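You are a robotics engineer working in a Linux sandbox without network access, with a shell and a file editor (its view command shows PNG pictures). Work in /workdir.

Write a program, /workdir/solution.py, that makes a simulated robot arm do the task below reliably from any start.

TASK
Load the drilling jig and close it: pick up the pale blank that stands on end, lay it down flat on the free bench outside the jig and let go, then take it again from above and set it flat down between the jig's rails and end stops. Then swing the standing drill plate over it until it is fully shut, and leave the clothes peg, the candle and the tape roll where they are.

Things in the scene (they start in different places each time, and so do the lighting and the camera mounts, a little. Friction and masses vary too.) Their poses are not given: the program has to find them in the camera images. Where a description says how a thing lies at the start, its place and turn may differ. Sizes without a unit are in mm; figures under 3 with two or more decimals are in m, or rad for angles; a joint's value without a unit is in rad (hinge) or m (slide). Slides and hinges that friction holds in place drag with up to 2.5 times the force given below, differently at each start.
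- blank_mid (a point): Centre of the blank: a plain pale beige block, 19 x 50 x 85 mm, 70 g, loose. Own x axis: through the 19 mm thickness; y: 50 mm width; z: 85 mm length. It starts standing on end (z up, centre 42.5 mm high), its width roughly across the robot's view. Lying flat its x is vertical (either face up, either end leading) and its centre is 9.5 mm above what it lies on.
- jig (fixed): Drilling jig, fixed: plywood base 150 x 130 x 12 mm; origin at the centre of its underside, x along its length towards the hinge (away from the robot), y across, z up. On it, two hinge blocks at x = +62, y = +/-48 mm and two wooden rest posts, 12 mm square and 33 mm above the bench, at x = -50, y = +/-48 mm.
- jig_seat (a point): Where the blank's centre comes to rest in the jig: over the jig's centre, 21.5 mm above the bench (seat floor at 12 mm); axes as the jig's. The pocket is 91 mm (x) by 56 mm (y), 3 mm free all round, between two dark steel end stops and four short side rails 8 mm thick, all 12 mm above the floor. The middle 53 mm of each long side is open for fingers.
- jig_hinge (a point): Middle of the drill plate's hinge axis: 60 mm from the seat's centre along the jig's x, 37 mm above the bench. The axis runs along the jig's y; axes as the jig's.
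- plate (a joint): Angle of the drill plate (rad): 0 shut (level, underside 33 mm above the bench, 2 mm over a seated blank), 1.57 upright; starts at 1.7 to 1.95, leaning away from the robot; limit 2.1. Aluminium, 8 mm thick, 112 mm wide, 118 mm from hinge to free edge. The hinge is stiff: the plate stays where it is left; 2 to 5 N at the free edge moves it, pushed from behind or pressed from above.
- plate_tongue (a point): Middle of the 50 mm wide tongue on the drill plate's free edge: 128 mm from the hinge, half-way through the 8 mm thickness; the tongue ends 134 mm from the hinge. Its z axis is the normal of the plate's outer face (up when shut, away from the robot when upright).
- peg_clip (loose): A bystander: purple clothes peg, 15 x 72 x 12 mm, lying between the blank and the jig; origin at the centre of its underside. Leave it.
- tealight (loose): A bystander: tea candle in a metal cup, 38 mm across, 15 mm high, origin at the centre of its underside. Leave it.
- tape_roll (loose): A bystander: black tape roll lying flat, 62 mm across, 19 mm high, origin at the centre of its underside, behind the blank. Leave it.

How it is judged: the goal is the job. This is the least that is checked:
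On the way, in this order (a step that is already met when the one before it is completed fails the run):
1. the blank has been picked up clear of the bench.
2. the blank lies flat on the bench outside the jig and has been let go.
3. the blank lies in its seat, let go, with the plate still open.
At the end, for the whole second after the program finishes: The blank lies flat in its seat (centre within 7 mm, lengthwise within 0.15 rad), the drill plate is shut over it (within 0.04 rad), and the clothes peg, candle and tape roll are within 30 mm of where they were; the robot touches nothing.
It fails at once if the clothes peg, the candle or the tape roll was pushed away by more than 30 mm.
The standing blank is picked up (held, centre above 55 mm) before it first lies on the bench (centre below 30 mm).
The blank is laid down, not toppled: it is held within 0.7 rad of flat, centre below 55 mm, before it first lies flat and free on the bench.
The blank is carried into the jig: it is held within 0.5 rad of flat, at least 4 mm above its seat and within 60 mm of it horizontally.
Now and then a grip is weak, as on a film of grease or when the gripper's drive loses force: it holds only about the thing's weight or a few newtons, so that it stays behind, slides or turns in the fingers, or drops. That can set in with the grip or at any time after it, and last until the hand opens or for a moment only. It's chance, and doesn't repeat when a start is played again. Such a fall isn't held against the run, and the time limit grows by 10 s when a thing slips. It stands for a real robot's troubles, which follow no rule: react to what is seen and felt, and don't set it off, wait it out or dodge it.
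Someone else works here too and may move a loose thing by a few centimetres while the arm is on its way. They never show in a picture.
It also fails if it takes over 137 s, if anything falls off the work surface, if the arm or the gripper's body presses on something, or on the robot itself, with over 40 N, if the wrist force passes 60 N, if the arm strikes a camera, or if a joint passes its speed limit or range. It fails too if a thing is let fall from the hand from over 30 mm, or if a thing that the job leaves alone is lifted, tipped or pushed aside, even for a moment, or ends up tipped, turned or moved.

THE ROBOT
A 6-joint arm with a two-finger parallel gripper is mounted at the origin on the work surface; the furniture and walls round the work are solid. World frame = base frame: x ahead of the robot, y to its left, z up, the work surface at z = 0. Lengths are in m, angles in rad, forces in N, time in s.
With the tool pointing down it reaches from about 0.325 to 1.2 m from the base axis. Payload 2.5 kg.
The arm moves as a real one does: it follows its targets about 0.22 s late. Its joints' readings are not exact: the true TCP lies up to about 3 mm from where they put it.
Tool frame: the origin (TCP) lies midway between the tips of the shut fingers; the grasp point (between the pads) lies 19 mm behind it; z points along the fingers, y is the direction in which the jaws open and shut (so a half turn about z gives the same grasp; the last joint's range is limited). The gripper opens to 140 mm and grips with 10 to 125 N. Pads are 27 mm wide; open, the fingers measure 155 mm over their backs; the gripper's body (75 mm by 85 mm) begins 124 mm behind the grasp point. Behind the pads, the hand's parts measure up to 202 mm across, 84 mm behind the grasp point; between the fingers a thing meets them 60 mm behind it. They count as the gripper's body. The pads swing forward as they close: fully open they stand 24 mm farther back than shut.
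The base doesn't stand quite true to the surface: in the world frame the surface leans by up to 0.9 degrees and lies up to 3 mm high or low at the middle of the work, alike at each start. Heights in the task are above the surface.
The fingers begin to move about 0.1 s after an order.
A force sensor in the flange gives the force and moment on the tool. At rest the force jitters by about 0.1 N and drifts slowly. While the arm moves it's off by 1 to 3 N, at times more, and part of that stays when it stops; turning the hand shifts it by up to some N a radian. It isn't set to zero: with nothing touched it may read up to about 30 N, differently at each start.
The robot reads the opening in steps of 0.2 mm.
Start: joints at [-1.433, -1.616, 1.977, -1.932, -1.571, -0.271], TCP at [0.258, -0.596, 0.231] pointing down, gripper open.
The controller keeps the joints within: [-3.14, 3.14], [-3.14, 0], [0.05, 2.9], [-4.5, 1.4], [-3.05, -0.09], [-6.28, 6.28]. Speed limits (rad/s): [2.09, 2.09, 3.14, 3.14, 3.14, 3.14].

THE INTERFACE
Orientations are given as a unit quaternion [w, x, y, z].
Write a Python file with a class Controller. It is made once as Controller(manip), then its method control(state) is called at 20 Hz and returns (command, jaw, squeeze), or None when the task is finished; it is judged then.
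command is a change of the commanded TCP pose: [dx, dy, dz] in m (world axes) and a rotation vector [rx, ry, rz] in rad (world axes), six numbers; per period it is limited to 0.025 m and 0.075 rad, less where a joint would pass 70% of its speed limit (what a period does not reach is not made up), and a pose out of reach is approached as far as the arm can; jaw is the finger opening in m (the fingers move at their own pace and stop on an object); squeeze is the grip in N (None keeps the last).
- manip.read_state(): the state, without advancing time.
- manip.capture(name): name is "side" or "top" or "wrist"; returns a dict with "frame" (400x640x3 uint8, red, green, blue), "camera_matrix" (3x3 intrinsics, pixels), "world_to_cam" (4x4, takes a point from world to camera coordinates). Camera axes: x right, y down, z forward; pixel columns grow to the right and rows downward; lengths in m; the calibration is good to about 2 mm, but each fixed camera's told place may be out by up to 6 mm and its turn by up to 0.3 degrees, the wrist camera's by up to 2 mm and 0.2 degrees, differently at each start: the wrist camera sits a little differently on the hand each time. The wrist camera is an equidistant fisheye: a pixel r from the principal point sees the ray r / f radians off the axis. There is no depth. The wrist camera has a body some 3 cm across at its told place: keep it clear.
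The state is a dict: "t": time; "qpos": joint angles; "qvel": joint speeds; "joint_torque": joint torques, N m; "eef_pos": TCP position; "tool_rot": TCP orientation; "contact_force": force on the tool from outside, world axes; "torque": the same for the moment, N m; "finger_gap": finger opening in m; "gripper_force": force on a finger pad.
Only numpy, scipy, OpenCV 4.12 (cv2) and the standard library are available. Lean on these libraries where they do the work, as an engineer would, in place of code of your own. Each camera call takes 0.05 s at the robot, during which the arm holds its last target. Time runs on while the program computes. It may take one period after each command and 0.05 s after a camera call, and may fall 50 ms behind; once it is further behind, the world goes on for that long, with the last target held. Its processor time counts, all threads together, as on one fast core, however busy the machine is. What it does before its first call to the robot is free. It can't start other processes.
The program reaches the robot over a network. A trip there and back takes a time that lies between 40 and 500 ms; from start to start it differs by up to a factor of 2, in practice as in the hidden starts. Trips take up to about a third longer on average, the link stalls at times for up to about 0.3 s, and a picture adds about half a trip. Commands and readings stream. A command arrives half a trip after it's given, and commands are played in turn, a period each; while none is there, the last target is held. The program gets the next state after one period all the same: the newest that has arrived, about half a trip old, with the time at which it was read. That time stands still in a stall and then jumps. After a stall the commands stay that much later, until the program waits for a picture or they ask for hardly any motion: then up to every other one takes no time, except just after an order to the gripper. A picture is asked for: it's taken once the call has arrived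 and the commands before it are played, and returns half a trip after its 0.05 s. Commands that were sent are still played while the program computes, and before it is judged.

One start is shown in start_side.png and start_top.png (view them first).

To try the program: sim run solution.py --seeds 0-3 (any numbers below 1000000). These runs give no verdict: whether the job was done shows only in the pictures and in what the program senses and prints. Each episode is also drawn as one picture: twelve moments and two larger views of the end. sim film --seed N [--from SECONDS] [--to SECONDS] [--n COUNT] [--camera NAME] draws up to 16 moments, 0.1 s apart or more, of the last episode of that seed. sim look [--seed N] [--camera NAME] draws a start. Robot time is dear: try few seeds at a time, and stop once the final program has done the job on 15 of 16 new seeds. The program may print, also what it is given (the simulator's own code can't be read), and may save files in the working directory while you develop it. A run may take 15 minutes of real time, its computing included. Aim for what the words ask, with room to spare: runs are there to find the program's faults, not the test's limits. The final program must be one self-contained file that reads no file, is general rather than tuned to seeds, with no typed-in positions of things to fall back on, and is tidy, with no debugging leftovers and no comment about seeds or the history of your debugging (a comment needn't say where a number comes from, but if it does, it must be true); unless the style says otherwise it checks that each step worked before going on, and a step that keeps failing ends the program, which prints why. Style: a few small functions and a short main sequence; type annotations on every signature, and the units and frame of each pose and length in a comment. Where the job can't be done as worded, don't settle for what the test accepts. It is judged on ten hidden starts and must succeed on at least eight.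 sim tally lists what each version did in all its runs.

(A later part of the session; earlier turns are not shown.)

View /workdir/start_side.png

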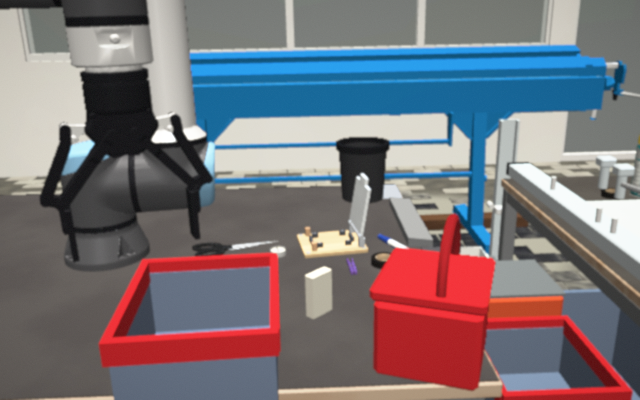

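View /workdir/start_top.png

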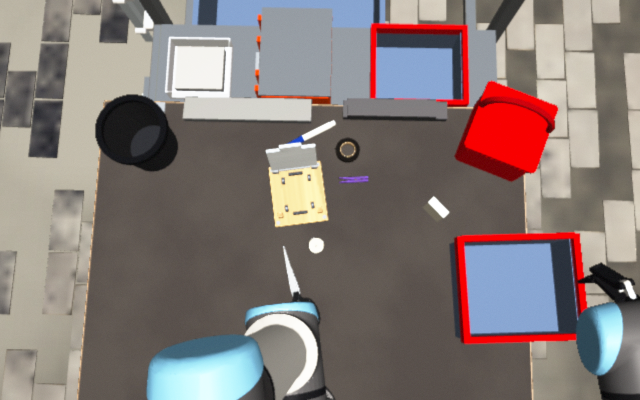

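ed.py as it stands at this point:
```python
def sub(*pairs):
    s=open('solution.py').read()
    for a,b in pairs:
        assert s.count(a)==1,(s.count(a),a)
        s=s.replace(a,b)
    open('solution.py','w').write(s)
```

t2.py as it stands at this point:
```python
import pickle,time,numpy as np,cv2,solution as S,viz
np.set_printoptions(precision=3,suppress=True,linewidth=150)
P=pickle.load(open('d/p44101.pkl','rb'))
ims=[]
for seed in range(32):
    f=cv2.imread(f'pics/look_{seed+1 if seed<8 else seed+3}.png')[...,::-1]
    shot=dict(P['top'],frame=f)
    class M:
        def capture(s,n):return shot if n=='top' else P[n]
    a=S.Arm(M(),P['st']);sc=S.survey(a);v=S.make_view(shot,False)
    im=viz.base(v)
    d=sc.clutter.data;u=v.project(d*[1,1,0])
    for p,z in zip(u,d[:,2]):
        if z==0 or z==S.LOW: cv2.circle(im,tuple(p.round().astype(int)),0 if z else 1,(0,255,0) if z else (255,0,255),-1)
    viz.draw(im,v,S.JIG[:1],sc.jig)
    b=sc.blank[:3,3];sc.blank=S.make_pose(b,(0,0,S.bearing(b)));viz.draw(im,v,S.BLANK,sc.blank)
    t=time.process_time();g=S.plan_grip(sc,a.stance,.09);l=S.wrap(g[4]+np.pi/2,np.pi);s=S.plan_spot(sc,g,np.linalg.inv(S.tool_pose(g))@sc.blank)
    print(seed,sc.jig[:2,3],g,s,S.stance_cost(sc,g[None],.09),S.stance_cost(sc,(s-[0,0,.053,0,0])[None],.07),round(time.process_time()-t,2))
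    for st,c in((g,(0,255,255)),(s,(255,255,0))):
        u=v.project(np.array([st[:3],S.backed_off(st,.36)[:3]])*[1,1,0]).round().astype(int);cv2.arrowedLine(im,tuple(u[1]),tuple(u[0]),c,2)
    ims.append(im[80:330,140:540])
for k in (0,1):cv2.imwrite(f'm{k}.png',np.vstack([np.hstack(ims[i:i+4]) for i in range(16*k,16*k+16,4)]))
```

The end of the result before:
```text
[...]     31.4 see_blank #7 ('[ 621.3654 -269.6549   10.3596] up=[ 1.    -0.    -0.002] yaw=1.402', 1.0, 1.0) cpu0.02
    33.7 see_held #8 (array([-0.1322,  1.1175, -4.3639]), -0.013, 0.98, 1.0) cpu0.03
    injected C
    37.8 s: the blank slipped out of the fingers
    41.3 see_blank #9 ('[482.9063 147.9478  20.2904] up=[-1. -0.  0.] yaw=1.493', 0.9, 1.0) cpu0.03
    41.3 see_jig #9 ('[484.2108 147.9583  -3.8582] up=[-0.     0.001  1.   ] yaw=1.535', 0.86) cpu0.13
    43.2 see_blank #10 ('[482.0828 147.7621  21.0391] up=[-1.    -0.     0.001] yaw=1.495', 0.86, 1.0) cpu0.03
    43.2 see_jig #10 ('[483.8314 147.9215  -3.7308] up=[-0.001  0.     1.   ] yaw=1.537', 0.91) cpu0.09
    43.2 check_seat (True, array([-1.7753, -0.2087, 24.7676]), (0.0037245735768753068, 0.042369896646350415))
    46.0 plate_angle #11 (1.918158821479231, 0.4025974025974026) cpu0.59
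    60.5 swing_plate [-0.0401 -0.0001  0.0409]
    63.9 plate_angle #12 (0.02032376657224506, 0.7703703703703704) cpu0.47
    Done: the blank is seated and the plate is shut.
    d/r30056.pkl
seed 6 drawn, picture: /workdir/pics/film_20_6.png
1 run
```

```bash
cd /workdir; wc solution.py; awk 'length>120{print FILENAME": "FNR": "length}' solution.py; sed -n 1,420p solution.py
```

```bash
cd /workdir; sed -n '420,640p' solution.py; echo ......; sed -n '/^def plate_angle/,$p' solution.py
```

View /workdir/pics/film_20_6.png

```text
 1021  6835 52056 solution.py
solution.py: 244: 123
"""Load the drilling jig with the blank and shut its drill plate.

The top camera gives a rough map. Poses that matter come from fitting box models to the edges in
wrist pictures, and everything is set down by touch.

Units: m, rad, N, s. A Pose is a 4x4 matrix, in the world frame unless its comment names another.
A Stance is [x, y, z, heading, lean]: the TCP in the world frame, with the jaw axis level. At
heading 0 the wrist camera is on the robot's side of the hand. Lean turns the hand about the jaw
axis: 0 points down, and a positive lean points the fingers forward along the heading.
"""
from collections.abc import Generator
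from dataclasses import dataclass, replace
from itertools import product
from typing import Any

import cv2
import numpy as np
from scipy.optimize import least_squares
from scipy.spatial import cKDTree
from scipy.spatial.transform import Rotation

Array = Pose = Stance = np.ndarray
Steps = Generator[Array, None, Any]  # yields one TCP command per period

# Models: rows of [centre, half size] of boxes, m, in the thing's own frame.
BLANK = np.array([[0, 0, 0, 0.0095, 0.025, 0.0425]])
JIG = np.array([[0, 0, 0.006, 0.0743, 0.0643, 0.006]]  # the base's rounded rim does not show
               + [[x, 0, 0.018, 0.004, 0.018, 0.006] for x in (-0.0495, 0.0495)]
               + [[x, y, 0.018, 0.008, 0.004, 0.006] for x in (-0.0345, 0.0345) for y in (-0.032, 0.032)]
               + [[-0.05, y, 0.0225, 0.006, 0.006, 0.0105] for y in (-0.048, 0.048)])
PLATE = np.array([[-0.061, 0, 0, 0.056, 0.055, 0.004],  # origin: the hinge; less its bevels
                  [-0.125, 0, 0, 0.008, 0.024, 0.004]])
PLATE_ROOM = np.array([[0.09, 0, 0.095, 0.036, 0.056, 0.08]])  # jig frame: wherever the open plate may stand
PAD = np.array([[0, 0, -0.032, 0.0135, 0.004, 0.032]])  # tool axes; origin: the fingertip
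HALF = BLANK[0, 3:]  # m, half the blank's thickness, width and length
SEAT = np.array([0, 0, 0.0215])  # m, jig frame
HINGE = np.array([0.06, 0, 0.037])  # m, jig frame
TONGUE_END = 0.134  # m from the hinge
# The blank's turn (rotation vector) and centre height (m) when on end, on its side and flat.
RESTS = (((0, 0, 0), HALF[2]), ((np.pi / 2, 0, 0), HALF[1]), ((0, np.pi / 2, 0), HALF[0]))

# How far a fit may stray from its guess: x, y, z (m) and turns about them (rad).
ON_BENCH = np.array([0.02, 0.02, 0.004, 0.005, 0.005, 0.3])  # world axes
ASKEW = np.array([0.02, 0.02, 0.01, 0.2, 0.2, 0.3])  # world axes
IN_HAND = np.array([0.02, 0.002, 0.005, 0.01, 0.1, 0.02])  # tool axes
HINGED = np.array([0.0005, 0.0005, 0.0005, 0.002, 0.2, 0.002])  # hinge axes
BLEED = 0.35  # pixels by which a bright face spreads over a dark one
FAIR_FIT, SURE_FIT = 0.7, 0.85  # qualities at which a fit of the blank is used, and ends the search

PERIOD = 0.05  # s
SPEED, TURN_SPEED = 0.28, 1.2  # m/s, rad/s
SQUEEZE = 25.0  # N
PAD_HALF = PAD[0, 3]  # m, half a pad's width
TIP_CLEAR = 0.005  # m, fingertips above whatever the flat blank lies on
CARRY_Z = 0.05  # m, height of the carried blank's underside: over the jig's posts
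SURVEY_Z = 0.2  # m, TCP height: over the open plate
NEAREST = 0.38  # m from the base axis: the upright hand works no nearer by choice
LOW, TALL = 0.02, 0.2  # m, heights allowed for small and for bulky things on the map
TRIES = 4


class Setback(Exception):
    """A step did not work and may be tried again."""


# ---------------------------------------------------------------- geometry

def make_pose(position: Any, rotvec: Any = (0, 0, 0)) -> Pose:
    """Pose(s) from position(s) (m) and rotation vector(s) (rad), broadcast together."""
    turn = Rotation.from_rotvec(rotvec).as_matrix()
    pose = np.zeros(np.broadcast_shapes(np.shape(position)[:-1], turn.shape[:-2]) + (4, 4))
    pose[..., :3, :3], pose[..., :3, 3], pose[..., 3, 3] = turn, position, 1
    return pose


def tool_pose(stance: Stance) -> Pose:
    """The tool frame(s) of one stance or of rows of them."""
    return (make_pose(stance[..., :3], stance[..., 3, None] * [0, 0, 1])
            @ make_pose((0, 0, 0), (np.pi - stance[..., 4, None]) * [0, 1, 0]))


def transform(pose: Pose, points: Array) -> Array:
    """Rows of points (m) taken from the frame of the pose(s) to its parent frame."""
    return points @ np.swapaxes(pose[..., :3, :3], -1, -2) + pose[..., None, :3, 3]


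def local(pose: Pose, point: Array) -> Array:
    """A world point (m) in the frame of the pose."""
    return (point - pose[:3, 3]) @ pose[:3, :3]


def wrap(angle: Any, span: float = 2 * np.pi) -> Any:
    """The angle (rad) brought within half a span of zero."""
    return (angle + span / 2) % span - span / 2


def bearing(direction: Array) -> float:
    """Angle (rad) of a world direction about the vertical."""
    return float(np.arctan2(direction[1], direction[0]))


def box_points(boxes: Array, pitch: float = 1.0) -> Array:
    """Points (m) that fill the boxes about a pitch (m) apart; by default only their corners."""
    return np.array([box[:3] + point for box in boxes for point in product(
        *(np.linspace(-half, half, int(2 * half / pitch) + 2) for half in box[3:]))])


def lowest(blank: Pose) -> float:
    """Height (m) of the blank's lowest corner."""
    return float(blank[2, 3] - np.abs(blank[2, :3]) @ HALF)


def is_flat(blank: Pose) -> bool:
    """Whether the blank's thickness is nearer to vertical than to level."""
    return bool(abs(blank[2, 0]) > 0.7)


def levelled(pose: Pose) -> Pose:
    """The pose turned about its origin so that its most upright axis is vertical."""
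    axis = pose[:3, np.abs(pose[2, :3]).argmax()]
    turn = Rotation.align_vectors([0, 0, np.sign(axis[2])], axis)[0]
    return make_pose(pose[:3, 3], (turn * Rotation.from_matrix(pose[:3, :3])).as_rotvec())


def difference(a: Pose, b: Pose) -> tuple[float, float]:
    """Shift (m) and turn (rad) between two poses of the blank, its symmetries aside."""
    agreement = np.abs(np.sum(a[:3, :3] * b[:3, :3], axis=0)).min()
    return float(np.linalg.norm(a[:3, 3] - b[:3, 3])), float(np.arccos(min(agreement, 1.0)))


def pad_setback(gap: float) -> float:
    """How far (m) the fingertips stand behind the TCP at this opening (m)."""
    return 0.024 * (gap / 0.14) ** 2.4


# ---------------------------------------------------------------- vision

@dataclass
class View:
    """A picture with its calibration."""
    image: Array  # smoothed RGB, float
    hidden: Array  # 1 where the black hand covers the scene
    matrix: Array  # intrinsics, pixels
    camera: Pose  # the camera in the frame in which things are sought
    fisheye: bool
    grounded: bool = True  # things are sought standing on something, which hides their lowest edges

    def within(self, frame: Pose) -> "View":
        """This view for seeking a thing that is fixed in a frame off the ground."""
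        return replace(self, camera=np.linalg.inv(frame) @ self.camera, grounded=False)

    def project(self, points: Array) -> Array:
        """Pixels of points (m)."""
        rays = (points - self.camera[:3, 3]) @ self.camera[:3, :3]
        side = np.hypot(rays[..., :1], rays[..., 1:2]) + 1e-9
        scale = np.arctan2(side, rays[..., 2:]) / side if self.fisheye else 1 / rays[..., 2:]
        return rays[..., :2] * scale * np.diag(self.matrix)[:2] + self.matrix[:2, 2]

    def plan_view(self, layer: Array, cells: Array, z: float) -> Array:
        """An image layer resampled at a grid of world xy cells (m) on the level z (m)."""
        return sample(layer, self.project(np.dstack([cells, np.full(cells.shape[:2], z)])))

    def silhouette(self, points: Array) -> Array:
        """Mask of the convex outline of points (m)."""
        hull = cv2.convexHull(self.project(points).round().astype(np.int32))
        return cv2.fillConvexPoly(np.zeros_like(self.hidden), hull, 1)

    def behind(self, boxes: Array, pose: Pose) -> "View":
        """This view with a model at a pose marked as covering the scene."""
        cover = cv2.dilate(self.silhouette(transform(pose, box_points(boxes))), np.ones((5, 5)))
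        return replace(self, hidden=np.maximum(self.hidden, cover))


def make_view(shot: dict, fisheye: bool) -> View:
    """Prepare a captured picture."""
    image = cv2.GaussianBlur(shot["frame"].astype(np.float32), (0, 0), 0.7)
    value = image.max(axis=2)
    black = (value < 0.6 * np.median(value[:150])).astype(np.float32) * fisheye
    hidden = cv2.dilate(cv2.morphologyEx(black, cv2.MORPH_OPEN, np.ones((7, 7))), np.ones((7, 7)))
    return View(image, hidden, shot["camera_matrix"], np.linalg.inv(shot["world_to_cam"]), fisheye)


def sample(layer: Array, pixels: Array, outside: float = 0.0) -> Array:
    """Interpolate an image layer at a 2-D array of pixels."""
    return cv2.remap(layer, pixels.astype(np.float32), None, cv2.INTER_LINEAR, borderValue=outside)


def grid(centre: Any, reach: float, pitch: float) -> Array:
    """A square grid of xy cells (m) that extends a reach (m) from its centre (m)."""
    steps = np.arange(-reach, reach, pitch)
    return np.dstack(np.meshgrid(centre[0] + steps, centre[1] + steps))


def paleness(view: View) -> Array:
    """Per pixel, 0 to 1: much brighter than the bench, and of little colour."""
    least, most = view.image.min(axis=2), view.image.max(axis=2)
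    bench = np.median(least[100:300, 160:480])
    return np.clip((least - bench) / (0.5 * (255 - bench)), 0, 1) * (least > 0.76 * most)


def edge_points(boxes: Array, eyes: Array, count: int) -> tuple[Array, Array, Array]:
    """Points (m) on the boxes' edges, their directions, and which show from each eye (m, model frame)."""
    points, directions, facing = [], [], []
    for box, axis, first, second in product(boxes, range(3), (-1, 1), (-1, 1)):
        along, side = np.eye(3)[axis], np.roll([0, first, second], axis)
        middle = box[:3] + side * box[3:]
        spread = np.linspace(-1, 1, 3 + int(count * box[3 + axis] / boxes[:, 3:].max()))[1:-1]
        points.append(middle + np.outer(spread * box[3 + axis], along))
        directions.append(np.tile(along, (len(spread), 1)))
        facing.append(np.tile(((eyes - middle) * side > 0).any(axis=-1)[..., None], len(spread)))
    return np.vstack(points), np.vstack(directions), np.concatenate(facing, axis=-1)


def match_edges(view: View, boxes: Array, pose: Pose, reach: int) -> tuple[Array, Array, Array, Array]:
    """Seek each visible edge point within a reach (pixels) across its edge.

    Returns the points (m, model frame), their pixels, the normals and the offsets along them
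    (pixels; infinite where there is no edge).
    """
    eye = local(pose, view.camera[:3, 3])
    points, directions, keep = edge_points(boxes, eye, 24)
    keep &= np.abs(np.sum((points - eye) * directions, axis=1)) < 0.92 * np.linalg.norm(points - eye, axis=1)
    if view.grounded:
        keep &= points @ pose[2, :3] > (points @ pose[2, :3]).min() + 0.002
    pixels = view.project(transform(pose, points))
    normals = (view.project(transform(pose, points + 1e-4 * directions)) - pixels) @ [[0, 1], [-1, 0]]
    normals /= np.linalg.norm(normals, axis=1, keepdims=True) + 1e-12
    steps = np.arange(-reach - 1, reach + 1.1, 0.5)
    probes = pixels[:, None] + steps[:, None] * normals[:, None]
    change = np.gradient(sample(view.image, probes), 0.5, axis=1)
    slope = np.linalg.norm(change, axis=2)
    slope[sample(view.hidden, probes, 1.0) > 0] = np.nan
    before, here, after = slope[:, :-2], slope[:, 1:-1], slope[:, 2:]
    peaks = (here > before) & (here >= after) & (here > 4)
    merit = np.where(peaks, np.minimum(here, 40) * np.exp(-(steps[1:-1] / reach) ** 2), 0)
    best = np.arange(len(points)), merit.argmax(axis=1)
    bend = np.minimum((before - 2 * here + after)[best], -1e-6)
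    offsets = np.where(peaks[best], steps[1:-1][best[1]] + 0.25 * (before - after)[best] / bend, np.inf)
    offsets += BLEED * np.clip(change[:, 1:-1][best].mean(axis=1) / 45, -1, 1)
    keep &= np.isfinite(slope[:, len(steps) // 2])
    points, pixels, normals, offsets = points[keep], pixels[keep], normals[keep], offsets[keep]
    apart = pixels[:, None] - pixels  # a narrow face may show only one of its edges: the better match has it
    across, distance = np.abs(np.sum(apart * normals, axis=2)), np.linalg.norm(apart, axis=2)
    keep = ~np.any((distance < 6) & (across > 0.8 * distance) & (np.abs(offsets) + 0.5 < np.abs(offsets)[:, None]), axis=1)
    return points[keep], pixels[keep], normals[keep], offsets[keep]


def confirmed(view: View, boxes: Array, pose: Pose) -> float:
    """The share of a model's visible edges that the picture shows within a pixel."""
    offsets = match_edges(view, boxes, pose, 2)[3]
    return float(np.sum(np.abs(offsets) < 1) / max(len(offsets), 40))


def fit_model(view: View, boxes: Array, guess: Pose, freedom: Array, reaches: tuple[int, ...]) -> tuple[Pose, float]:
    """Fit a model to edges sought within each reach (pixels) in turn; returns its pose and share confirmed."""
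    def posed(change: Array) -> Pose:
        pose = guess.copy()
        pose[:3, :3] = cv2.Rodrigues(change[3:] * freedom[3:])[0] @ guess[:3, :3]
        pose[:3, 3] += change[:3] * freedom[:3]
        return pose

    def misfit(change: Array, points: Array, normals: Array, goals: Array, scale: float) -> Array:
        error = np.sum(view.project(transform(posed(change), points)) * normals, axis=1) - goals
        return np.r_[np.sign(error) * scale * np.sqrt(np.log1p((error / scale) ** 2)), change]

    change = np.zeros(6)
    for reach in reaches:
        points, pixels, normals, offsets = match_edges(view, boxes, posed(change), reach)
        found = np.isfinite(offsets)
        goals = np.sum(pixels * normals, axis=1) + offsets
        change = least_squares(misfit, change, method="lm", ftol=1e-3,
                               args=(points[found], normals[found], goals[found], reach / 3)).x
    return posed(change), confirmed(view, boxes, posed(change))


def blank_merit(view: View, pale: Array, poses: Pose) -> Array:
    """For each pose, 0 to 1: how pale the uncovered part of the blank's inside would look."""
    pixels = view.project(transform(poses, 0.6 * box_points(BLANK, 0.04)))
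    seen = 1 - sample(view.hidden, pixels, 1.0)
    return (sample(pale, pixels) * seen).sum(axis=1) / np.maximum(seen.sum(axis=1), 10)


def plainness(view: View, blank: Pose) -> float:
    """0 to 1: how far the blank's largest face in the view would be of one shade, as it must be."""
    eye = local(blank, view.camera[:3, 3])
    axis = np.argmax(np.abs(eye) / HALF)
    points = box_points(BLANK, 0.02)
    face = transform(blank, points[np.isclose(points[:, axis], np.sign(eye[axis]) * HALF[axis])])
    inside = cv2.erode(view.silhouette(face), np.ones((7, 7))) > view.hidden
    shades = view.image[inside].mean(axis=1)
    return max(1 - 8 * float(np.mean(np.abs(shades - np.median(shades)) > 30)), 0) if len(shades) else 0.0


def fit_blank(view: View, guess: Pose, freedom: Array, reaches: tuple[int, ...] = (6, 3, 2)) -> tuple[Pose, float]:
    """The blank fitted from a guess, and the quality of that (0 to 1)."""
    blank, share = fit_model(view, BLANK, guess, freedom, reaches)
    return blank, share * plainness(view, blank)


def search_blank(view: View, poses: Pose, freedom: Array) -> tuple[Pose, float]:
    """The best fit of the blank, and its quality, started from the likeliest of many poses."""
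    if not len(poses):
        return np.eye(4), 0.0
    pale = paleness(view)
    merit = np.concatenate([blank_merit(view, pale, part) for part in np.array_split(poses, len(poses) // 20000 + 1)])
    order = np.argsort(-merit)[:8000]
    poses, merit = poses[order], merit[order]
    edges = cv2.Canny(view.image.astype(np.uint8), 20, 40)
    distance = np.minimum(cv2.distanceTransform(255 - edges, cv2.DIST_L2, 3), 6)
    distance[view.hidden > 0] = 3
    eyes = np.einsum("ni,nij->nj", view.camera[:3, 3] - poses[:, :3, 3], poses[:, :3, :3])
    points, _, facing = edge_points(BLANK, eyes, 6)
    cost = (sample(distance, view.project(transform(poses, points)), 6) * facing).sum(axis=1) / facing.sum(axis=1)
    return max((fit_blank(view, poses[i], freedom) for i in np.argsort(cost - 2 * merit)[:10]), key=lambda fit: fit[1])


def resting_poses(view: View, near: Array, reach: float, floor: float) -> Pose:
    """Poses in which the blank could rest on a floor (height, m) within a reach (m) of a point (m)."""
    cells, pale = grid(near, reach, 0.004), paleness(view)
    turns = make_pose((0, 0, 0), np.arange(0, np.pi, np.pi / 20)[:, None] * [0, 0, 1])
    poses = []
    for rotvec, height in RESTS:
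        spots = cells[view.plan_view(pale, cells, floor + 2 * height) > 0.7]
        centres = make_pose(np.c_[spots, np.full(len(spots), floor + height)])
        poses.append((centres[:, None] @ turns @ make_pose((0, 0, 0), rotvec)).reshape(-1, 4, 4))
    return np.concatenate(poses)


def rough_jig(top: View, cells: Array) -> Pose:
    """The jig's pose from its plywood base in the top picture."""
    red, green, blue = np.moveaxis(top.plan_view(top.image, cells, 0.012), 2, 0)
    wood = ((green - blue > 30) & (red >= green - 10) & (green > 140)).astype(np.uint8)
    _, labels, stats, _ = cv2.connectedComponentsWithStats(cv2.morphologyEx(wood, cv2.MORPH_OPEN, np.ones((3, 3))))
    if len(stats) < 2:
        raise Setback("the top camera shows no jig")
    points = cells[labels == 1 + stats[1:, cv2.CC_STAT_AREA].argmax()]
    centre, _, degrees = cv2.minAreaRect(points.astype(np.float32))
    jig = make_pose((*centre, 0), (0, 0, wrap(np.radians(degrees), np.pi / 2)))
    jig[:3, 3] += jig[:3, 0] * (((points - centre) @ jig[:2, 0]).min() + JIG[0, 3])  # the plate hides the far edge
    return fit_model(top, JIG, jig, ON_BENCH * [1, 1, 0.1, 0.1, 0.1, 1], (3, 2))[0]


def bare_bench(top: View) -> Array:
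    """Mask of the largest region without edges in the top picture."""
    edges = cv2.dilate(cv2.Canny(top.image.astype(np.uint8), 14, 28), np.ones((3, 3)))
    _, labels, stats, _ = cv2.connectedComponentsWithStats(255 - edges, connectivity=4)
    return cv2.dilate((labels == 1 + stats[1:, cv2.CC_STAT_AREA].argmax()).astype(np.float32), np.ones((3, 3)))


def rough_blank(top: View, cells: Array, bench: Array) -> Array:
    """Centre (m, world) of the uncovered pale patch amid the bench (mask) most like the blank's end."""
    amid = cv2.blur(bench, (61, 61)) > 0.45
    bright = top.plan_view(paleness(top) * amid, cells, 2 * HALF[2]) > 0.95
    covered = top.plan_view(top.hidden, cells, 2 * HALF[2]) > 0
    count, labels = cv2.connectedComponents(bright.astype(np.uint8))
    patches = [cv2.minAreaRect(cells[labels == i].astype(np.float32))
               for i in set(range(1, count)) - set(labels[covered])]
    if not patches:
        raise Setback("the top camera shows no blank")
    centre = min(patches, key=lambda patch: np.abs(np.sort(patch[1]) - 2.1 * HALF[:2]) @ [0.7, 1])[0]
    return np.array([*centre, HALF[2]])


def map_clutter(top: View, cells: Array, bench: Array) -> Array:
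    """Points (m, world) that fill all that is neither bare bench (mask) nor covered by a known thing."""
    taken = top.plan_view(np.maximum(bench, top.hidden), cells, 0) < 0.5
    pitch = cells[0, 1, 0] - cells[0, 0, 0]
    disc = cv2.getStructuringElement(cv2.MORPH_ELLIPSE, (int(0.09 / pitch) | 1,) * 2)
    bulky = taken & (cv2.dilate(cv2.morphologyEx(taken.astype(np.uint8), cv2.MORPH_OPEN, disc), np.ones((15, 15))) > 0)
    layers = [(cells[::2, ::2][(taken & ~bulky)[::2, ::2]], z) for z in (LOW / 3, LOW)]
    layers += [(cells[::6, ::6][bulky[::6, ::6]], z) for z in np.linspace(0, TALL, 9)]
    return np.vstack([np.c_[spots, np.full(len(spots), z)] for spots, z in layers])


# ---------------------------------------------------------------- planning

@dataclass
class Scene:
    """What is known of the bench, in the world frame."""
    jig: Pose
    blank: Pose  # where it was last seen or felt
    clutter: cKDTree  # points (m) in everything but the jig and the blank
    held: Pose | None = None  # the blank in the tool frame, while it is gripped
    ground: Array | None = None  # m: the point of the bench from which it was last lifted
    laid: bool = False  # the blank has been laid flat on the bench and let go

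    def distance(self, points: Array) -> Array:
        """From each point (m) to the nearest obstacle (m)."""
        inside = (points - self.jig[:3, 3]) @ self.jig[:3, :3]
        gaps = [np.linalg.norm(np.maximum(np.abs(inside - box[:3]) - box[3:], 0), axis=-1)
                for box in (*JIG, *PLATE_ROOM)]
        return np.min([self.clutter.query(points, distance_upper_bound=0.12)[0], *gaps], axis=0)

    def crowding(self, points: Array, radii: Any, margins: Any) -> Array:
        """Cost of rows of spheres (m): 0 with their margins (m) free, 1 for each that just touches."""
        return np.sum(np.maximum(1 - (self.distance(points) - radii) / margins, 0) ** 2, axis=-1)

    def on_jig(self, point: Array) -> bool:
        """Whether a blank centred at this point (m) may overlap the jig's base."""
        return bool(np.all(np.abs(local(self.jig, point)[:2]) < JIG[0, 3:5] + HALF[2]))


def stance_cost(scene: Scene, stances: Stance, gap: float) -> Array:
    """Cost of rows of stances at a finger opening (m): nearness to things and to the arm's limits."""
    tip, side = -pad_setback(gap), gap / 2 + 0.004
    spheres = np.array(  # x, y, z, radius, margin: m, tool frame
        [[x, s * side, tip - 0.004, 0.004, 0.004] for x in (-0.01, 0, 0.01) for s in (-1, 1)]
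        + [[0, s * y, z, radius, 0.02] for s in (-1, 1)
           for y, z, radius in ((side + 0.008, tip - 0.06, 0.018), (0.04 + gap / 4, -0.1, 0.026))]
        + [[0, 0, z, 0.05, 0.03] for z in (-0.16, -0.22, -0.29)]
        + [[0.068, -0.012, -0.223, 0.02, 0.03], [0, 0, -0.36, 0.065, 0.03]])
    tools = tool_pose(stances)
    centres = transform(tools, spheres[:, :3])
    wrist = centres[:, -1]  # from here the arm runs 0.12 m along joint 5's axis and 0.174 m along joint 4's
    base = np.arctan2(wrist[:, 1], wrist[:, 0]) - np.arcsin(0.174 / np.maximum(np.hypot(*wrist[:, :2].T), 0.174))
    axis4 = np.c_[-np.sin(base), np.cos(base), np.zeros(len(base))]
    axis5 = np.cross(axis4, tools[:, :3, 2])
    sine5 = np.linalg.norm(axis5, axis=1)
    joint4 = wrist + 0.12 * axis5 / sine5[:, None]
    forearm = joint4 - 0.174 * axis4
```

```text
    forearm = joint4 - 0.174 * axis4
    stretch = np.linalg.norm(forearm - [0, 0, 0.181], axis=1)
    return (scene.crowding(centres, spheres[:, 3], spheres[:, 4])
            + scene.crowding(np.stack([joint4, forearm], axis=1), 0.07, 0.03)
            + 0.5 * (stretch < 0.27) + 100 * ((stretch < 0.24) | (sine5 < 0.68) | (joint4[:, 2] < 0.13)))


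def jaw_axis(blank: Pose) -> int:
    """Which of the blank's own axes is gripped across: its width, unless that stands upright."""
    return 2 if abs(blank[2, 1]) > 0.7 else 1


def grip_options(blank: Pose) -> tuple[Stance, Array]:
    """Stances that grip the blank, and a cost for each.

    A flat blank is taken from above. An upright one is taken with a lean, so that a quarter turn
    about the jaw axis lays it flat with the pads just clear of the bench.
    """
    axis = jaw_axis(blank)
    setback = pad_setback(2 * HALF[axis])
    options = []
    for heading in bearing(blank[:3, axis]) + np.array([-0.5, 0.5]) * np.pi:
        if is_flat(blank):
            ahead = np.array([np.cos(heading), np.sin(heading), 0])
            for shift, rise in product((0, -0.01, 0.01, -0.02, 0.02), (0, 0.004, 0.008)):
                tcp = blank[:3, 3] + shift * ahead + [0, 0, TIP_CLEAR + rise - setback - HALF[0]]
                options.append([*tcp, heading, 0, 15 * abs(shift) + 150 * rise])
            continue
        for sign, lean in product((-1, 1), np.radians([45, 40, 35, 30, 25])):
            laid = tool_pose(np.array([-sign * 0.01, 0, TIP_CLEAR + PAD_HALF * np.cos(lean) - HALF[0],
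                                       0, sign * (lean - np.pi / 2)]))
            centre = local(laid, np.zeros(3)) - [0, 0, setback]
            turn = tool_pose(np.array([0, 0, 0, heading, sign * lean]))[:3, :3]
            options.append([*(blank[:3, 3] - turn @ centre), heading, sign * lean, 2 * (np.pi / 4 - lean) ** 2])
    return np.array(options)[:, :5], np.array(options)[:, 5]


def backed_off(stance: Stance, distance: float) -> Stance:
    """The stance(s) moved back along the fingers by a distance (m)."""
    moved = stance.copy()
    moved[..., :3] -= distance * tool_pose(stance)[..., :3, 2]
    return moved


def standoff(blank: Pose) -> float:
    """How far (m) back from their grip the fingers are clear of the blank."""
    return 0.035 if is_flat(blank) else 0.075


def plan_grip(scene: Scene, now: Stance, gap: float) -> Stance:
    """The roomiest grip on the blank at a finger opening (m), with little turning from now on."""
    stances, cost = grip_options(scene.blank)
    cost += stance_cost(scene, stances, gap) + stance_cost(scene, backed_off(stances, 0.04), gap)
    cost += 0.03 * np.abs(wrap(stances[:, 3] - now[3]))
    if is_flat(scene.blank):
        cost += 0.04 * np.abs(wrap(stances[:, 3] - bearing(scene.jig[:3, 0])))
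    if cost.min() >= 100:
        raise Setback("the blank is out of the arm's reach")
    return stances[cost.argmin()]


def flat_lean(held: Pose) -> float:
    """The lean (rad) at which a blank held at this pose (tool frame) is level."""
    return float(wrap(np.arctan2(held[0, 0], held[2, 0]), np.pi))


def carry_height(held: Pose) -> float:
    """TCP height (m) at which the upright hand carries a blank held at this pose (tool frame)."""
    return CARRY_Z - min(lowest(tool_pose(np.zeros(5)) @ held), 0)


def plan_spot(scene: Scene, now: Stance) -> Stance:
    """A stance at carrying height over free bench, with the held blank flat if it can be."""
    lean = flat_lean(scene.held)
    if abs(lean) > 1.2:  # the hand would meet the bench: stand the blank up
        lean = wrap(lean, np.pi / 2)
    spots = grid((now[:2] + scene.jig[:2, 3]) / 2, 0.35, 0.02).reshape(-1, 2)
    spots = np.c_[spots, np.full(len(spots), LOW)][np.linalg.norm(spots, axis=1) > NEAREST]
    cost = 4 * scene.crowding(spots[:, None], HALF[2], 0.06)
    for end in (now[:3], scene.jig[:3, 3]):  # short ways that pass over nothing
        way = np.linspace(spots, [*end[:2], LOW], 12, axis=1)
        near = np.maximum(1 - scene.clutter.query(way, distance_upper_bound=0.05)[0] / 0.05, 0)
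        cost += 0.3 * near.max(axis=1) + 0.5 * np.linalg.norm(spots[:, :2] - end[:2], axis=1)
    cost += 0.5 * ((spots - scene.jig[:3, 3]) @ scene.jig[:3, 1] * local(scene.jig, now[:3])[1] < 0)  # across the jig
    best = np.argsort(cost)[:70]
    turns = np.linspace(-np.pi, np.pi, 24, endpoint=False)
    stances = np.array([[*spots[i, :2], 0.012, now[3] + turn, lean] for i in best for turn in turns])
    cost = np.repeat(cost[best], len(turns)) + 0.04 * np.abs(stances[:, 3] - now[3])
    cost += 0.04 * np.abs(wrap(stances[:, 3] - bearing(scene.jig[:3, 0])))
    cost += stance_cost(scene, stances, 0.07) + stance_cost(scene, stances * [1, 1, 1, 1, 0], 0.08)
    return np.r_[stances[cost.argmin(), :2], carry_height(scene.held), stances[cost.argmin(), 3:]]


def jig_stance(jig: Pose, x: float, z: float) -> Stance:
    """The hand upright on the jig's middle line at x and z (m, jig frame), its camera facing the plate."""
    return np.r_[transform(jig, np.array([[x, 0, z]]))[0], bearing(jig[:3, 0]), 0]


def route(jig: Pose, start: Array, end: Array) -> list[Array]:
    """Waypoints (m, world) of a level way between two points (m) that keeps in front of the open plate."""
    berth = 0.15  # m from the jig's middle line: the hand passes the plate's side
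    ends = np.array([local(jig, start), local(jig, end)])
    if start[2] > SURVEY_Z - 0.01 or np.all(ends[:, 1] > berth) or np.all(ends[:, 1] < -berth):
        return [end]
    corners = [[-0.01, np.clip(y, -berth, berth), z] for x, y, z in ends if x > 0]
    return [*transform(jig, np.reshape(corners, (-1, 3))), end]


# ---------------------------------------------------------------- the arm

class Arm:
    """Motions and senses. Methods that take time are generators of TCP commands."""

    def __init__(self, manip: Any, state: dict) -> None:
        self.manip, self.state = manip, state
        self.stance = self.measured()  # as commanded
        self.mount = np.linalg.inv(manip.capture("wrist")["world_to_cam"] @ tool_pose(self.stance))  # tool frame
        self.jaw = 0.14  # m, as commanded
        self.span = 0.0  # m, width of what is held; 0 with an empty hand

    def measured(self) -> Stance:
        """The stance that the joints report, its heading unwrapped by the last joint's angle."""
        turn = Rotation.from_quat(self.state["tool_rot"], scalar_first=True).as_matrix()
        wound = self.state["qpos"][0] - self.state["qpos"][5] + np.pi
        heading = wound + wrap(bearing(turn[:, 1]) - np.pi / 2 - wound)
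        return np.r_[self.state["eef_pos"], heading, np.arctan2(-turn[2, 0], -turn[2, 2])]

    def step(self, stance: Stance) -> Steps:
        """Command a stance for one period, and watch that what is held stays there."""
        turn = tool_pose(stance)[:3, :3] @ tool_pose(self.stance)[:3, :3].T
        command = np.r_[stance[:3] - self.stance[:3], Rotation.from_matrix(turn).as_rotvec()]
        self.stance = stance
        yield command
        if self.span and self.state["finger_gap"] < self.span - 0.008:
            self.span = 0.0
            raise Setback("the blank slipped out of the fingers")

    def wait(self, seconds: float) -> Steps:
        """Hold still."""
        for _ in range(round(seconds / PERIOD)):
            yield from self.step(self.stance)

    def settle(self) -> Steps:
        """Wait until the arm has arrived; if it comes to rest elsewhere, carry on from there."""
        for _ in range(50):
            if np.all(np.abs(self.measured() - self.stance) < [3e-4, 3e-4, 3e-4, 3e-3, 3e-3]):
                return
            yield from self.step(self.stance)
        self.stance = self.measured()

    def move(self, goal: Stance, speed: float = SPEED, guarded: bool = False) -> Steps:
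        """Go straight to a stance at a top speed (m/s); if guarded, back off on meeting anything."""
        start, force = self.stance, self.state["contact_force"]
        way = goal - start
        way[3] = wrap(way[3])
        if not -2.2 < start[3] + way[3] < 7.0:  # the last joint's range
            way[3] -= np.sign(way[3]) * 2 * np.pi
        seconds = max(np.linalg.norm(way[:3]) / speed, np.linalg.norm(way[3:]) / TURN_SPEED)
        rates = np.convolve(np.ones(int(seconds / PERIOD) + 1), np.hanning(10)[1:-1])
        for share in np.r_[np.cumsum(rates) / rates.sum(), np.ones(6 * guarded)]:
            yield from self.step(start + share * way)
            if guarded and np.linalg.norm(self.state["contact_force"] - force) > 8:
                yield from self.retreat(self.measured() - 0.005 * way / np.linalg.norm(way))
                raise Setback("the hand met something on its way")

    def retreat(self, goal: Stance) -> Steps:
        """Take a press off at once by commanding a nearby stance."""
        count = int(np.linalg.norm(goal[:3] - self.stance[:3]) / 0.01) + 1
        for stance in np.linspace(self.stance, np.r_[goal[:3], self.stance[3:]], count + 1)[1:]:
            yield from self.step(stance)

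    def touch_down(self, depth: float, limit: float, speed: float) -> Steps:
        """Creep down (m/s) by at most a depth (m) until the upward force reads over a limit (N).

        Returns whether it did. While the link is stalled the hand goes no further.
        """
        floor, seen = self.stance[2] - depth, None
        while self.stance[2] > floor:
            if self.state["contact_force"][2] > limit:
                yield from self.retreat(self.measured() + [0, 0, 0.0002, 0, 0])
                return True
            fresh, seen = self.state["t"] != seen, self.state["t"]
            yield from self.step(self.stance - [0, 0, fresh * speed * PERIOD, 0, 0])
        return False

    def open(self, gap: float) -> Steps:
        """Bring the fingers to an opening (m)."""
        self.jaw, self.span = gap, 0.0
        for _ in range(50):
            if abs(self.state["finger_gap"] - gap) < 0.003:
                return
            yield from self.step(self.stance)

    def grip(self, span: float) -> Steps:
        """Close the fingers on a thing of a width (m)."""
        self.jaw = 0.0
        for _ in range(50):
            yield from self.step(self.stance)
            if self.state["gripper_force"] > 0.7 * SQUEEZE and self.state["finger_gap"] < span + 0.002:
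                break
        if abs(self.state["finger_gap"] - span) > 0.005:
            raise Setback(f"the fingers closed to {self.state['finger_gap']:.3f} m, not on the blank")
        self.span = span

    def look(self) -> Steps:
        """Returns a wrist view, taken at rest."""
        yield from self.wait(0.35)
        shot = self.manip.capture("wrist")
        self.state = self.manip.read_state()
        yield from self.settle()
        error = shot["world_to_cam"] @ tool_pose(self.stance) @ self.mount - np.eye(4)
        if np.abs(error[:3, 3]).max() > 4e-4 or np.abs(error).max() > 2e-3:  # it was still moving
            shot = self.manip.capture("wrist")
        return make_view(shot, fisheye=True)


# ---------------------------------------------------------------- the job

def survey(arm: Arm) -> Scene:
    """Map the bench with the top camera."""
    top = make_view(arm.manip.capture("top"), fisheye=False)
......
def plate_angle(view: View, jig: Pose) -> float:
    """The plate's angle (rad) in a view from above."""
    def outline_seen(plate: Pose) -> float:
        """Length of outline that is confirmed, less half of what is missing."""
        _, pixels, _, offsets = match_edges(view, PLATE, plate, 2)
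        seen, missing = (len(np.unique(pixels[part] // 6, axis=0)) for part in (np.abs(offsets) < 1, np.isinf(offsets)))
        return seen - missing / 2

    view = view.within(jig @ make_pose(HINGE))
    guesses = make_pose((0, 0, 0), np.arange(0, 2.11, 0.015)[:, None] * [0, 1, 0])
    plate, quality = fit_model(view, PLATE, max(guesses, key=outline_seen), HINGED, (3, 2))
    if quality < 0.3:
        raise Setback("the plate is not seen clearly")
    return float(np.arctan2(plate[0, 2], plate[0, 0]))


def pushing_stance(scene: Scene, angle: float, clear: float = 0.0) -> Stance:
    """The shut fingertips' near edge a clearance (m) off the plate's outer face, at a plate angle (rad)."""
    plate = make_pose(HINGE, (0, angle, 0))
    edge, end = transform(plate, np.array([[-0.114, 0, 0.004 + clear], [-TONGUE_END, 0, 0.004 + clear]]))
    return jig_stance(scene.jig, max(edge[0], end[0]) + PAD_HALF, edge[2])  # past upright, the tongue's end leads


def swing_plate(arm: Arm, scene: Scene, angle: float) -> Steps:
    """Push the plate round from an angle (rad) and press it onto its posts."""
    arm.jaw = 0.0
    start = pushing_stance(scene, angle, 0.012)
    yield from arm.move(np.r_[start[:2], SURVEY_Z, start[3:]])
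    yield from arm.open(0.0)
    yield from arm.settle()
    free = arm.state["contact_force"]
    yield from arm.move(start, 0.08, guarded=True)
    winding = [0, 0, 0, arm.stance[3] - start[3], 0]
    drag, goal = 0.0, angle + 0.012 / 0.114
    while goal > 0.045:
        goal -= PERIOD * min(0.5, 0.02 + 1.5 * (goal - 0.045), 0.25 + max(angle - goal, 0))
        yield from arm.step(pushing_stance(scene, goal) + winding)
        force = np.linalg.norm(arm.state["contact_force"] - free)
        if force > 28:
            yield from arm.retreat(arm.measured() + [0.002, 0, 0.003, 0, 0])
            raise Setback("the plate is blocked")
        drag = max(0.98 * drag, arm.state["contact_force"][2] - free[2])
    if not (yield from arm.touch_down(0.014, free[2] + drag + 4, 0.0012)):
        raise Setback("the plate's posts were not felt")
    if not -0.006 < arm.stance[2] - pushing_stance(scene, 0)[2] < 0.004:
        raise Setback("the plate did not stop at the height of its posts")


def see_plate(arm: Arm, scene: Scene, x: float) -> Steps:
    """Returns the plate's angle (rad), seen with the open hand high over x (m, jig frame)."""
    arm.jaw = 0.14
    yield from arm.move(np.r_[arm.stance[:2], SURVEY_Z, arm.stance[3:]])
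    yield from arm.move(jig_stance(scene.jig, x, SURVEY_Z))
    view = yield from arm.look()
    return plate_angle(view, fit_model(view, JIG[:1], scene.jig, ON_BENCH / 10, (3, 2))[0])


def shut_plate(arm: Arm, scene: Scene) -> Steps:
    """Shut the plate, until both touch and a look from beyond the hinge confirm it."""
    angle, pressed = None, False
    for _ in range(TRIES):
        try:
            if angle is None:
                angle = yield from see_plate(arm, scene, 0.02)
            if not pressed:
                yield from swing_plate(arm, scene, angle)
                pressed = True
                yield from arm.move(backed_off(arm.stance, 0.01), 0.05)
            angle = yield from see_plate(arm, scene, 0.12)
            if angle < 0.05:
                return
            pressed = False
            raise Setback(f"the plate still stands at {angle:.2f} rad")
        except Setback as why:
            print(f"{arm.state['t']:.1f} s: {why}")
            angle = None
    raise Setback("the plate could not be shut")


def run(arm: Arm) -> Steps:
    """The whole job."""
    try:
        scene = survey(arm)
        yield from load_jig(arm, scene)
        yield from shut_plate(arm, scene)
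        print("Done: the blank is seated and the plate is shut.")
    except Setback as why:
        print(f"Stopped: {why}.")


class Controller:
    """Plays the job one command per period."""

    def __init__(self, manip: Any) -> None:
        self.arm = Arm(manip, manip.read_state())
        self.job = run(self.arm)

    def control(self, state: dict) -> tuple[Array, float, float] | None:
        self.arm.state = state
        command = next(self.job, None)
        return None if command is None else (command, self.arm.jaw, SQUEEZE)
```

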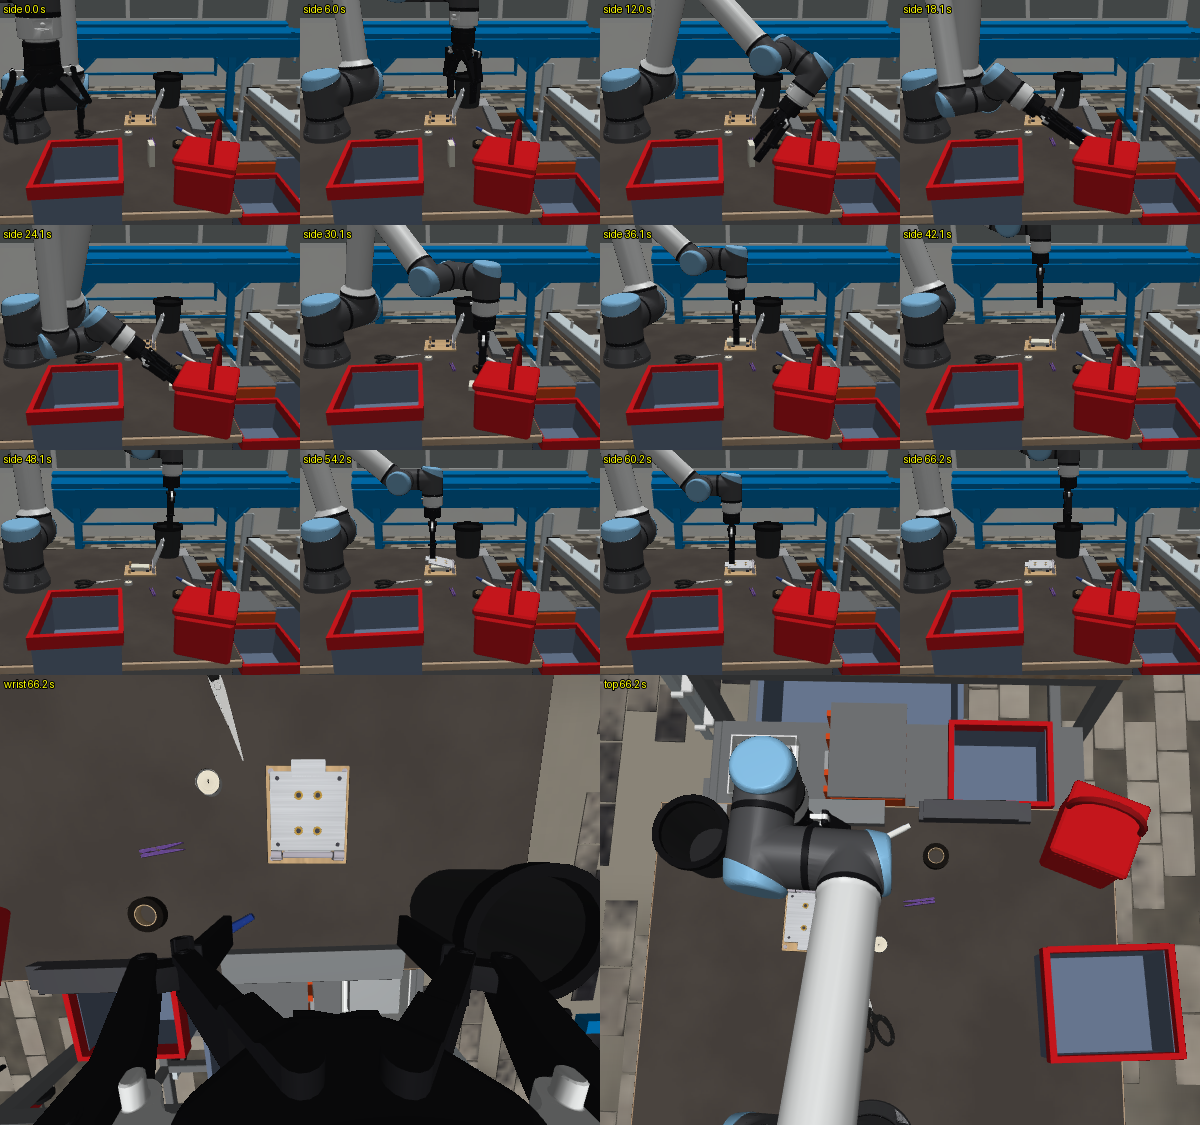

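```bash
cd /workdir; python3 - <<'E'
from ed import sub
sub(('''        start, force = self.stance, self.state["contact_force"]
''','''        if guarded and np.linalg.norm((self.measured() - self.stance)[3:]) > 0.05:
            yield from self.settle()  # turning the hand shifts the force reading
        start, force = self.stance, self.state["contact_force"]
'''),
("0.035 if is_flat(blank) else 0.075","0.035 if is_flat(blank) else 0.09"),
("if not -0.006 < arm.stance[2] - pushing_stance(scene, 0)[2] < 0.004:","if abs(arm.stance[2] - pushing_stance(scene, 0)[2]) > 0.005:"),
('''            angle = None
    raise''','''            angle = None
            yield from arm.move(backed_off(arm.stance, 0.01), 0.05)
    raise'''),
("JIG = np.array([[0, 0, 0.006, 0.0743, 0.0643, 0.006]]  # the base's rounded rim does not show","# The outlines of the jig's base and of the plate show up to 1 mm inside their nominal sizes.\nJIG = np.array([[0, 0, 0.006, 0.0743, 0.0643, 0.006]]  # base, then end stops, rails and posts"),
("# origin: the hinge; less its bevels","# origin: the hinge; plate, then tongue"),
('''    keep = ~np.any((distance < 6) & (across > 0.8 * distance) & (np.abs(offsets) + 0.5 < np.abs(offsets)[:, None]), axis=1)
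''','''    better = np.abs(offsets) + 0.5 < np.abs(offsets)[:, None]
    keep = ~np.any((distance < 6) & (across > 0.8 * distance) & better, axis=1)
'''),
("    hidden: Array  # 1 where the black hand covers the scene","    hidden: Array  # 1 where the hand or a known thing covers the scene"),
('''    winding = [0, 0, 0, arm.stance[3] - start[3], 0]
''',''),
("arm.step(pushing_stance(scene, goal) + winding)","arm.step(np.r_[pushing_stance(scene, goal)[:3], arm.stance[3:]])"),
("    drag, goal = 0.0, angle + 0.012 / 0.114\n","    drag, goal = 0.0, angle + 0.012 / PUSH_RADIUS  # N that the hinge takes, and the plate angle pushed to\n"),
("[[-0.114, 0, 0.004 + clear]","[[-PUSH_RADIUS, 0, 0.004 + clear]"),
("TONGUE_END = 0.134  # m from the hinge","TONGUE_END, PUSH_RADIUS = 0.134, 0.114  # m from the hinge: the plate's end, and where it is pushed"),
("    wrist = centres[:, -1]  # from here","    wrist = centres[:, -1]  # from the wrist"),
("    stretch = np.linalg.norm(forearm - [0, 0, 0.181], axis=1)","    stretch = np.linalg.norm(forearm - [0, 0, 0.181], axis=1)  # m from the shoulder"),
)
E
grep -c '' solution.py; grep '^def \|^class ' solution.py | cut -d'(' -f1 | sort | uniq -d
for s in $(seq 40 99); do sim look --seed $s --camera top | awk '{print $2}'; done > looks.txt
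cat > t6.py <<'E'
import pickle,numpy as np,cv2,solution as S,viz
P=pickle.load(open('d/p44101.pkl','rb'));ims=[]
for fn in open('looks.txt').read().split():
    shot=dict(P['top'],frame=cv2.imread(fn)[...,::-1])
    class M:
        def capture(s,n):return shot if n=='top' else P[n]
    a=S.Arm(M(),P['st']);sc=S.survey(a);v=S.make_view(shot,False);im=viz.base(v)
    d=sc.clutter.data
    for p,z in zip(v.project(d*[1,1,0]),d[:,2]):
        if z==0 or z==S.LOW: cv2.circle(im,tuple(p.round().astype(int)),0 if z else 1,(0,255,0) if z else (255,0,255),-1)
    viz.draw(im,v,S.JIG[:1],sc.jig);cv2.circle(im,tuple(v.project(sc.blank[:3,3]).astype(int)),18,(0,255,255),2)
    ims.append(cv2.resize(im[90:310,150:520],None,fx=.75,fy=.75,interpolation=cv2.INTER_AREA))
cv2.imwrite('m.png',np.vstack([np.hstack(ims[i:i+6]) for i in range(0,60,6)]))
E
python3 t6.py
```

View /workdir/m.png

```text
1025
```

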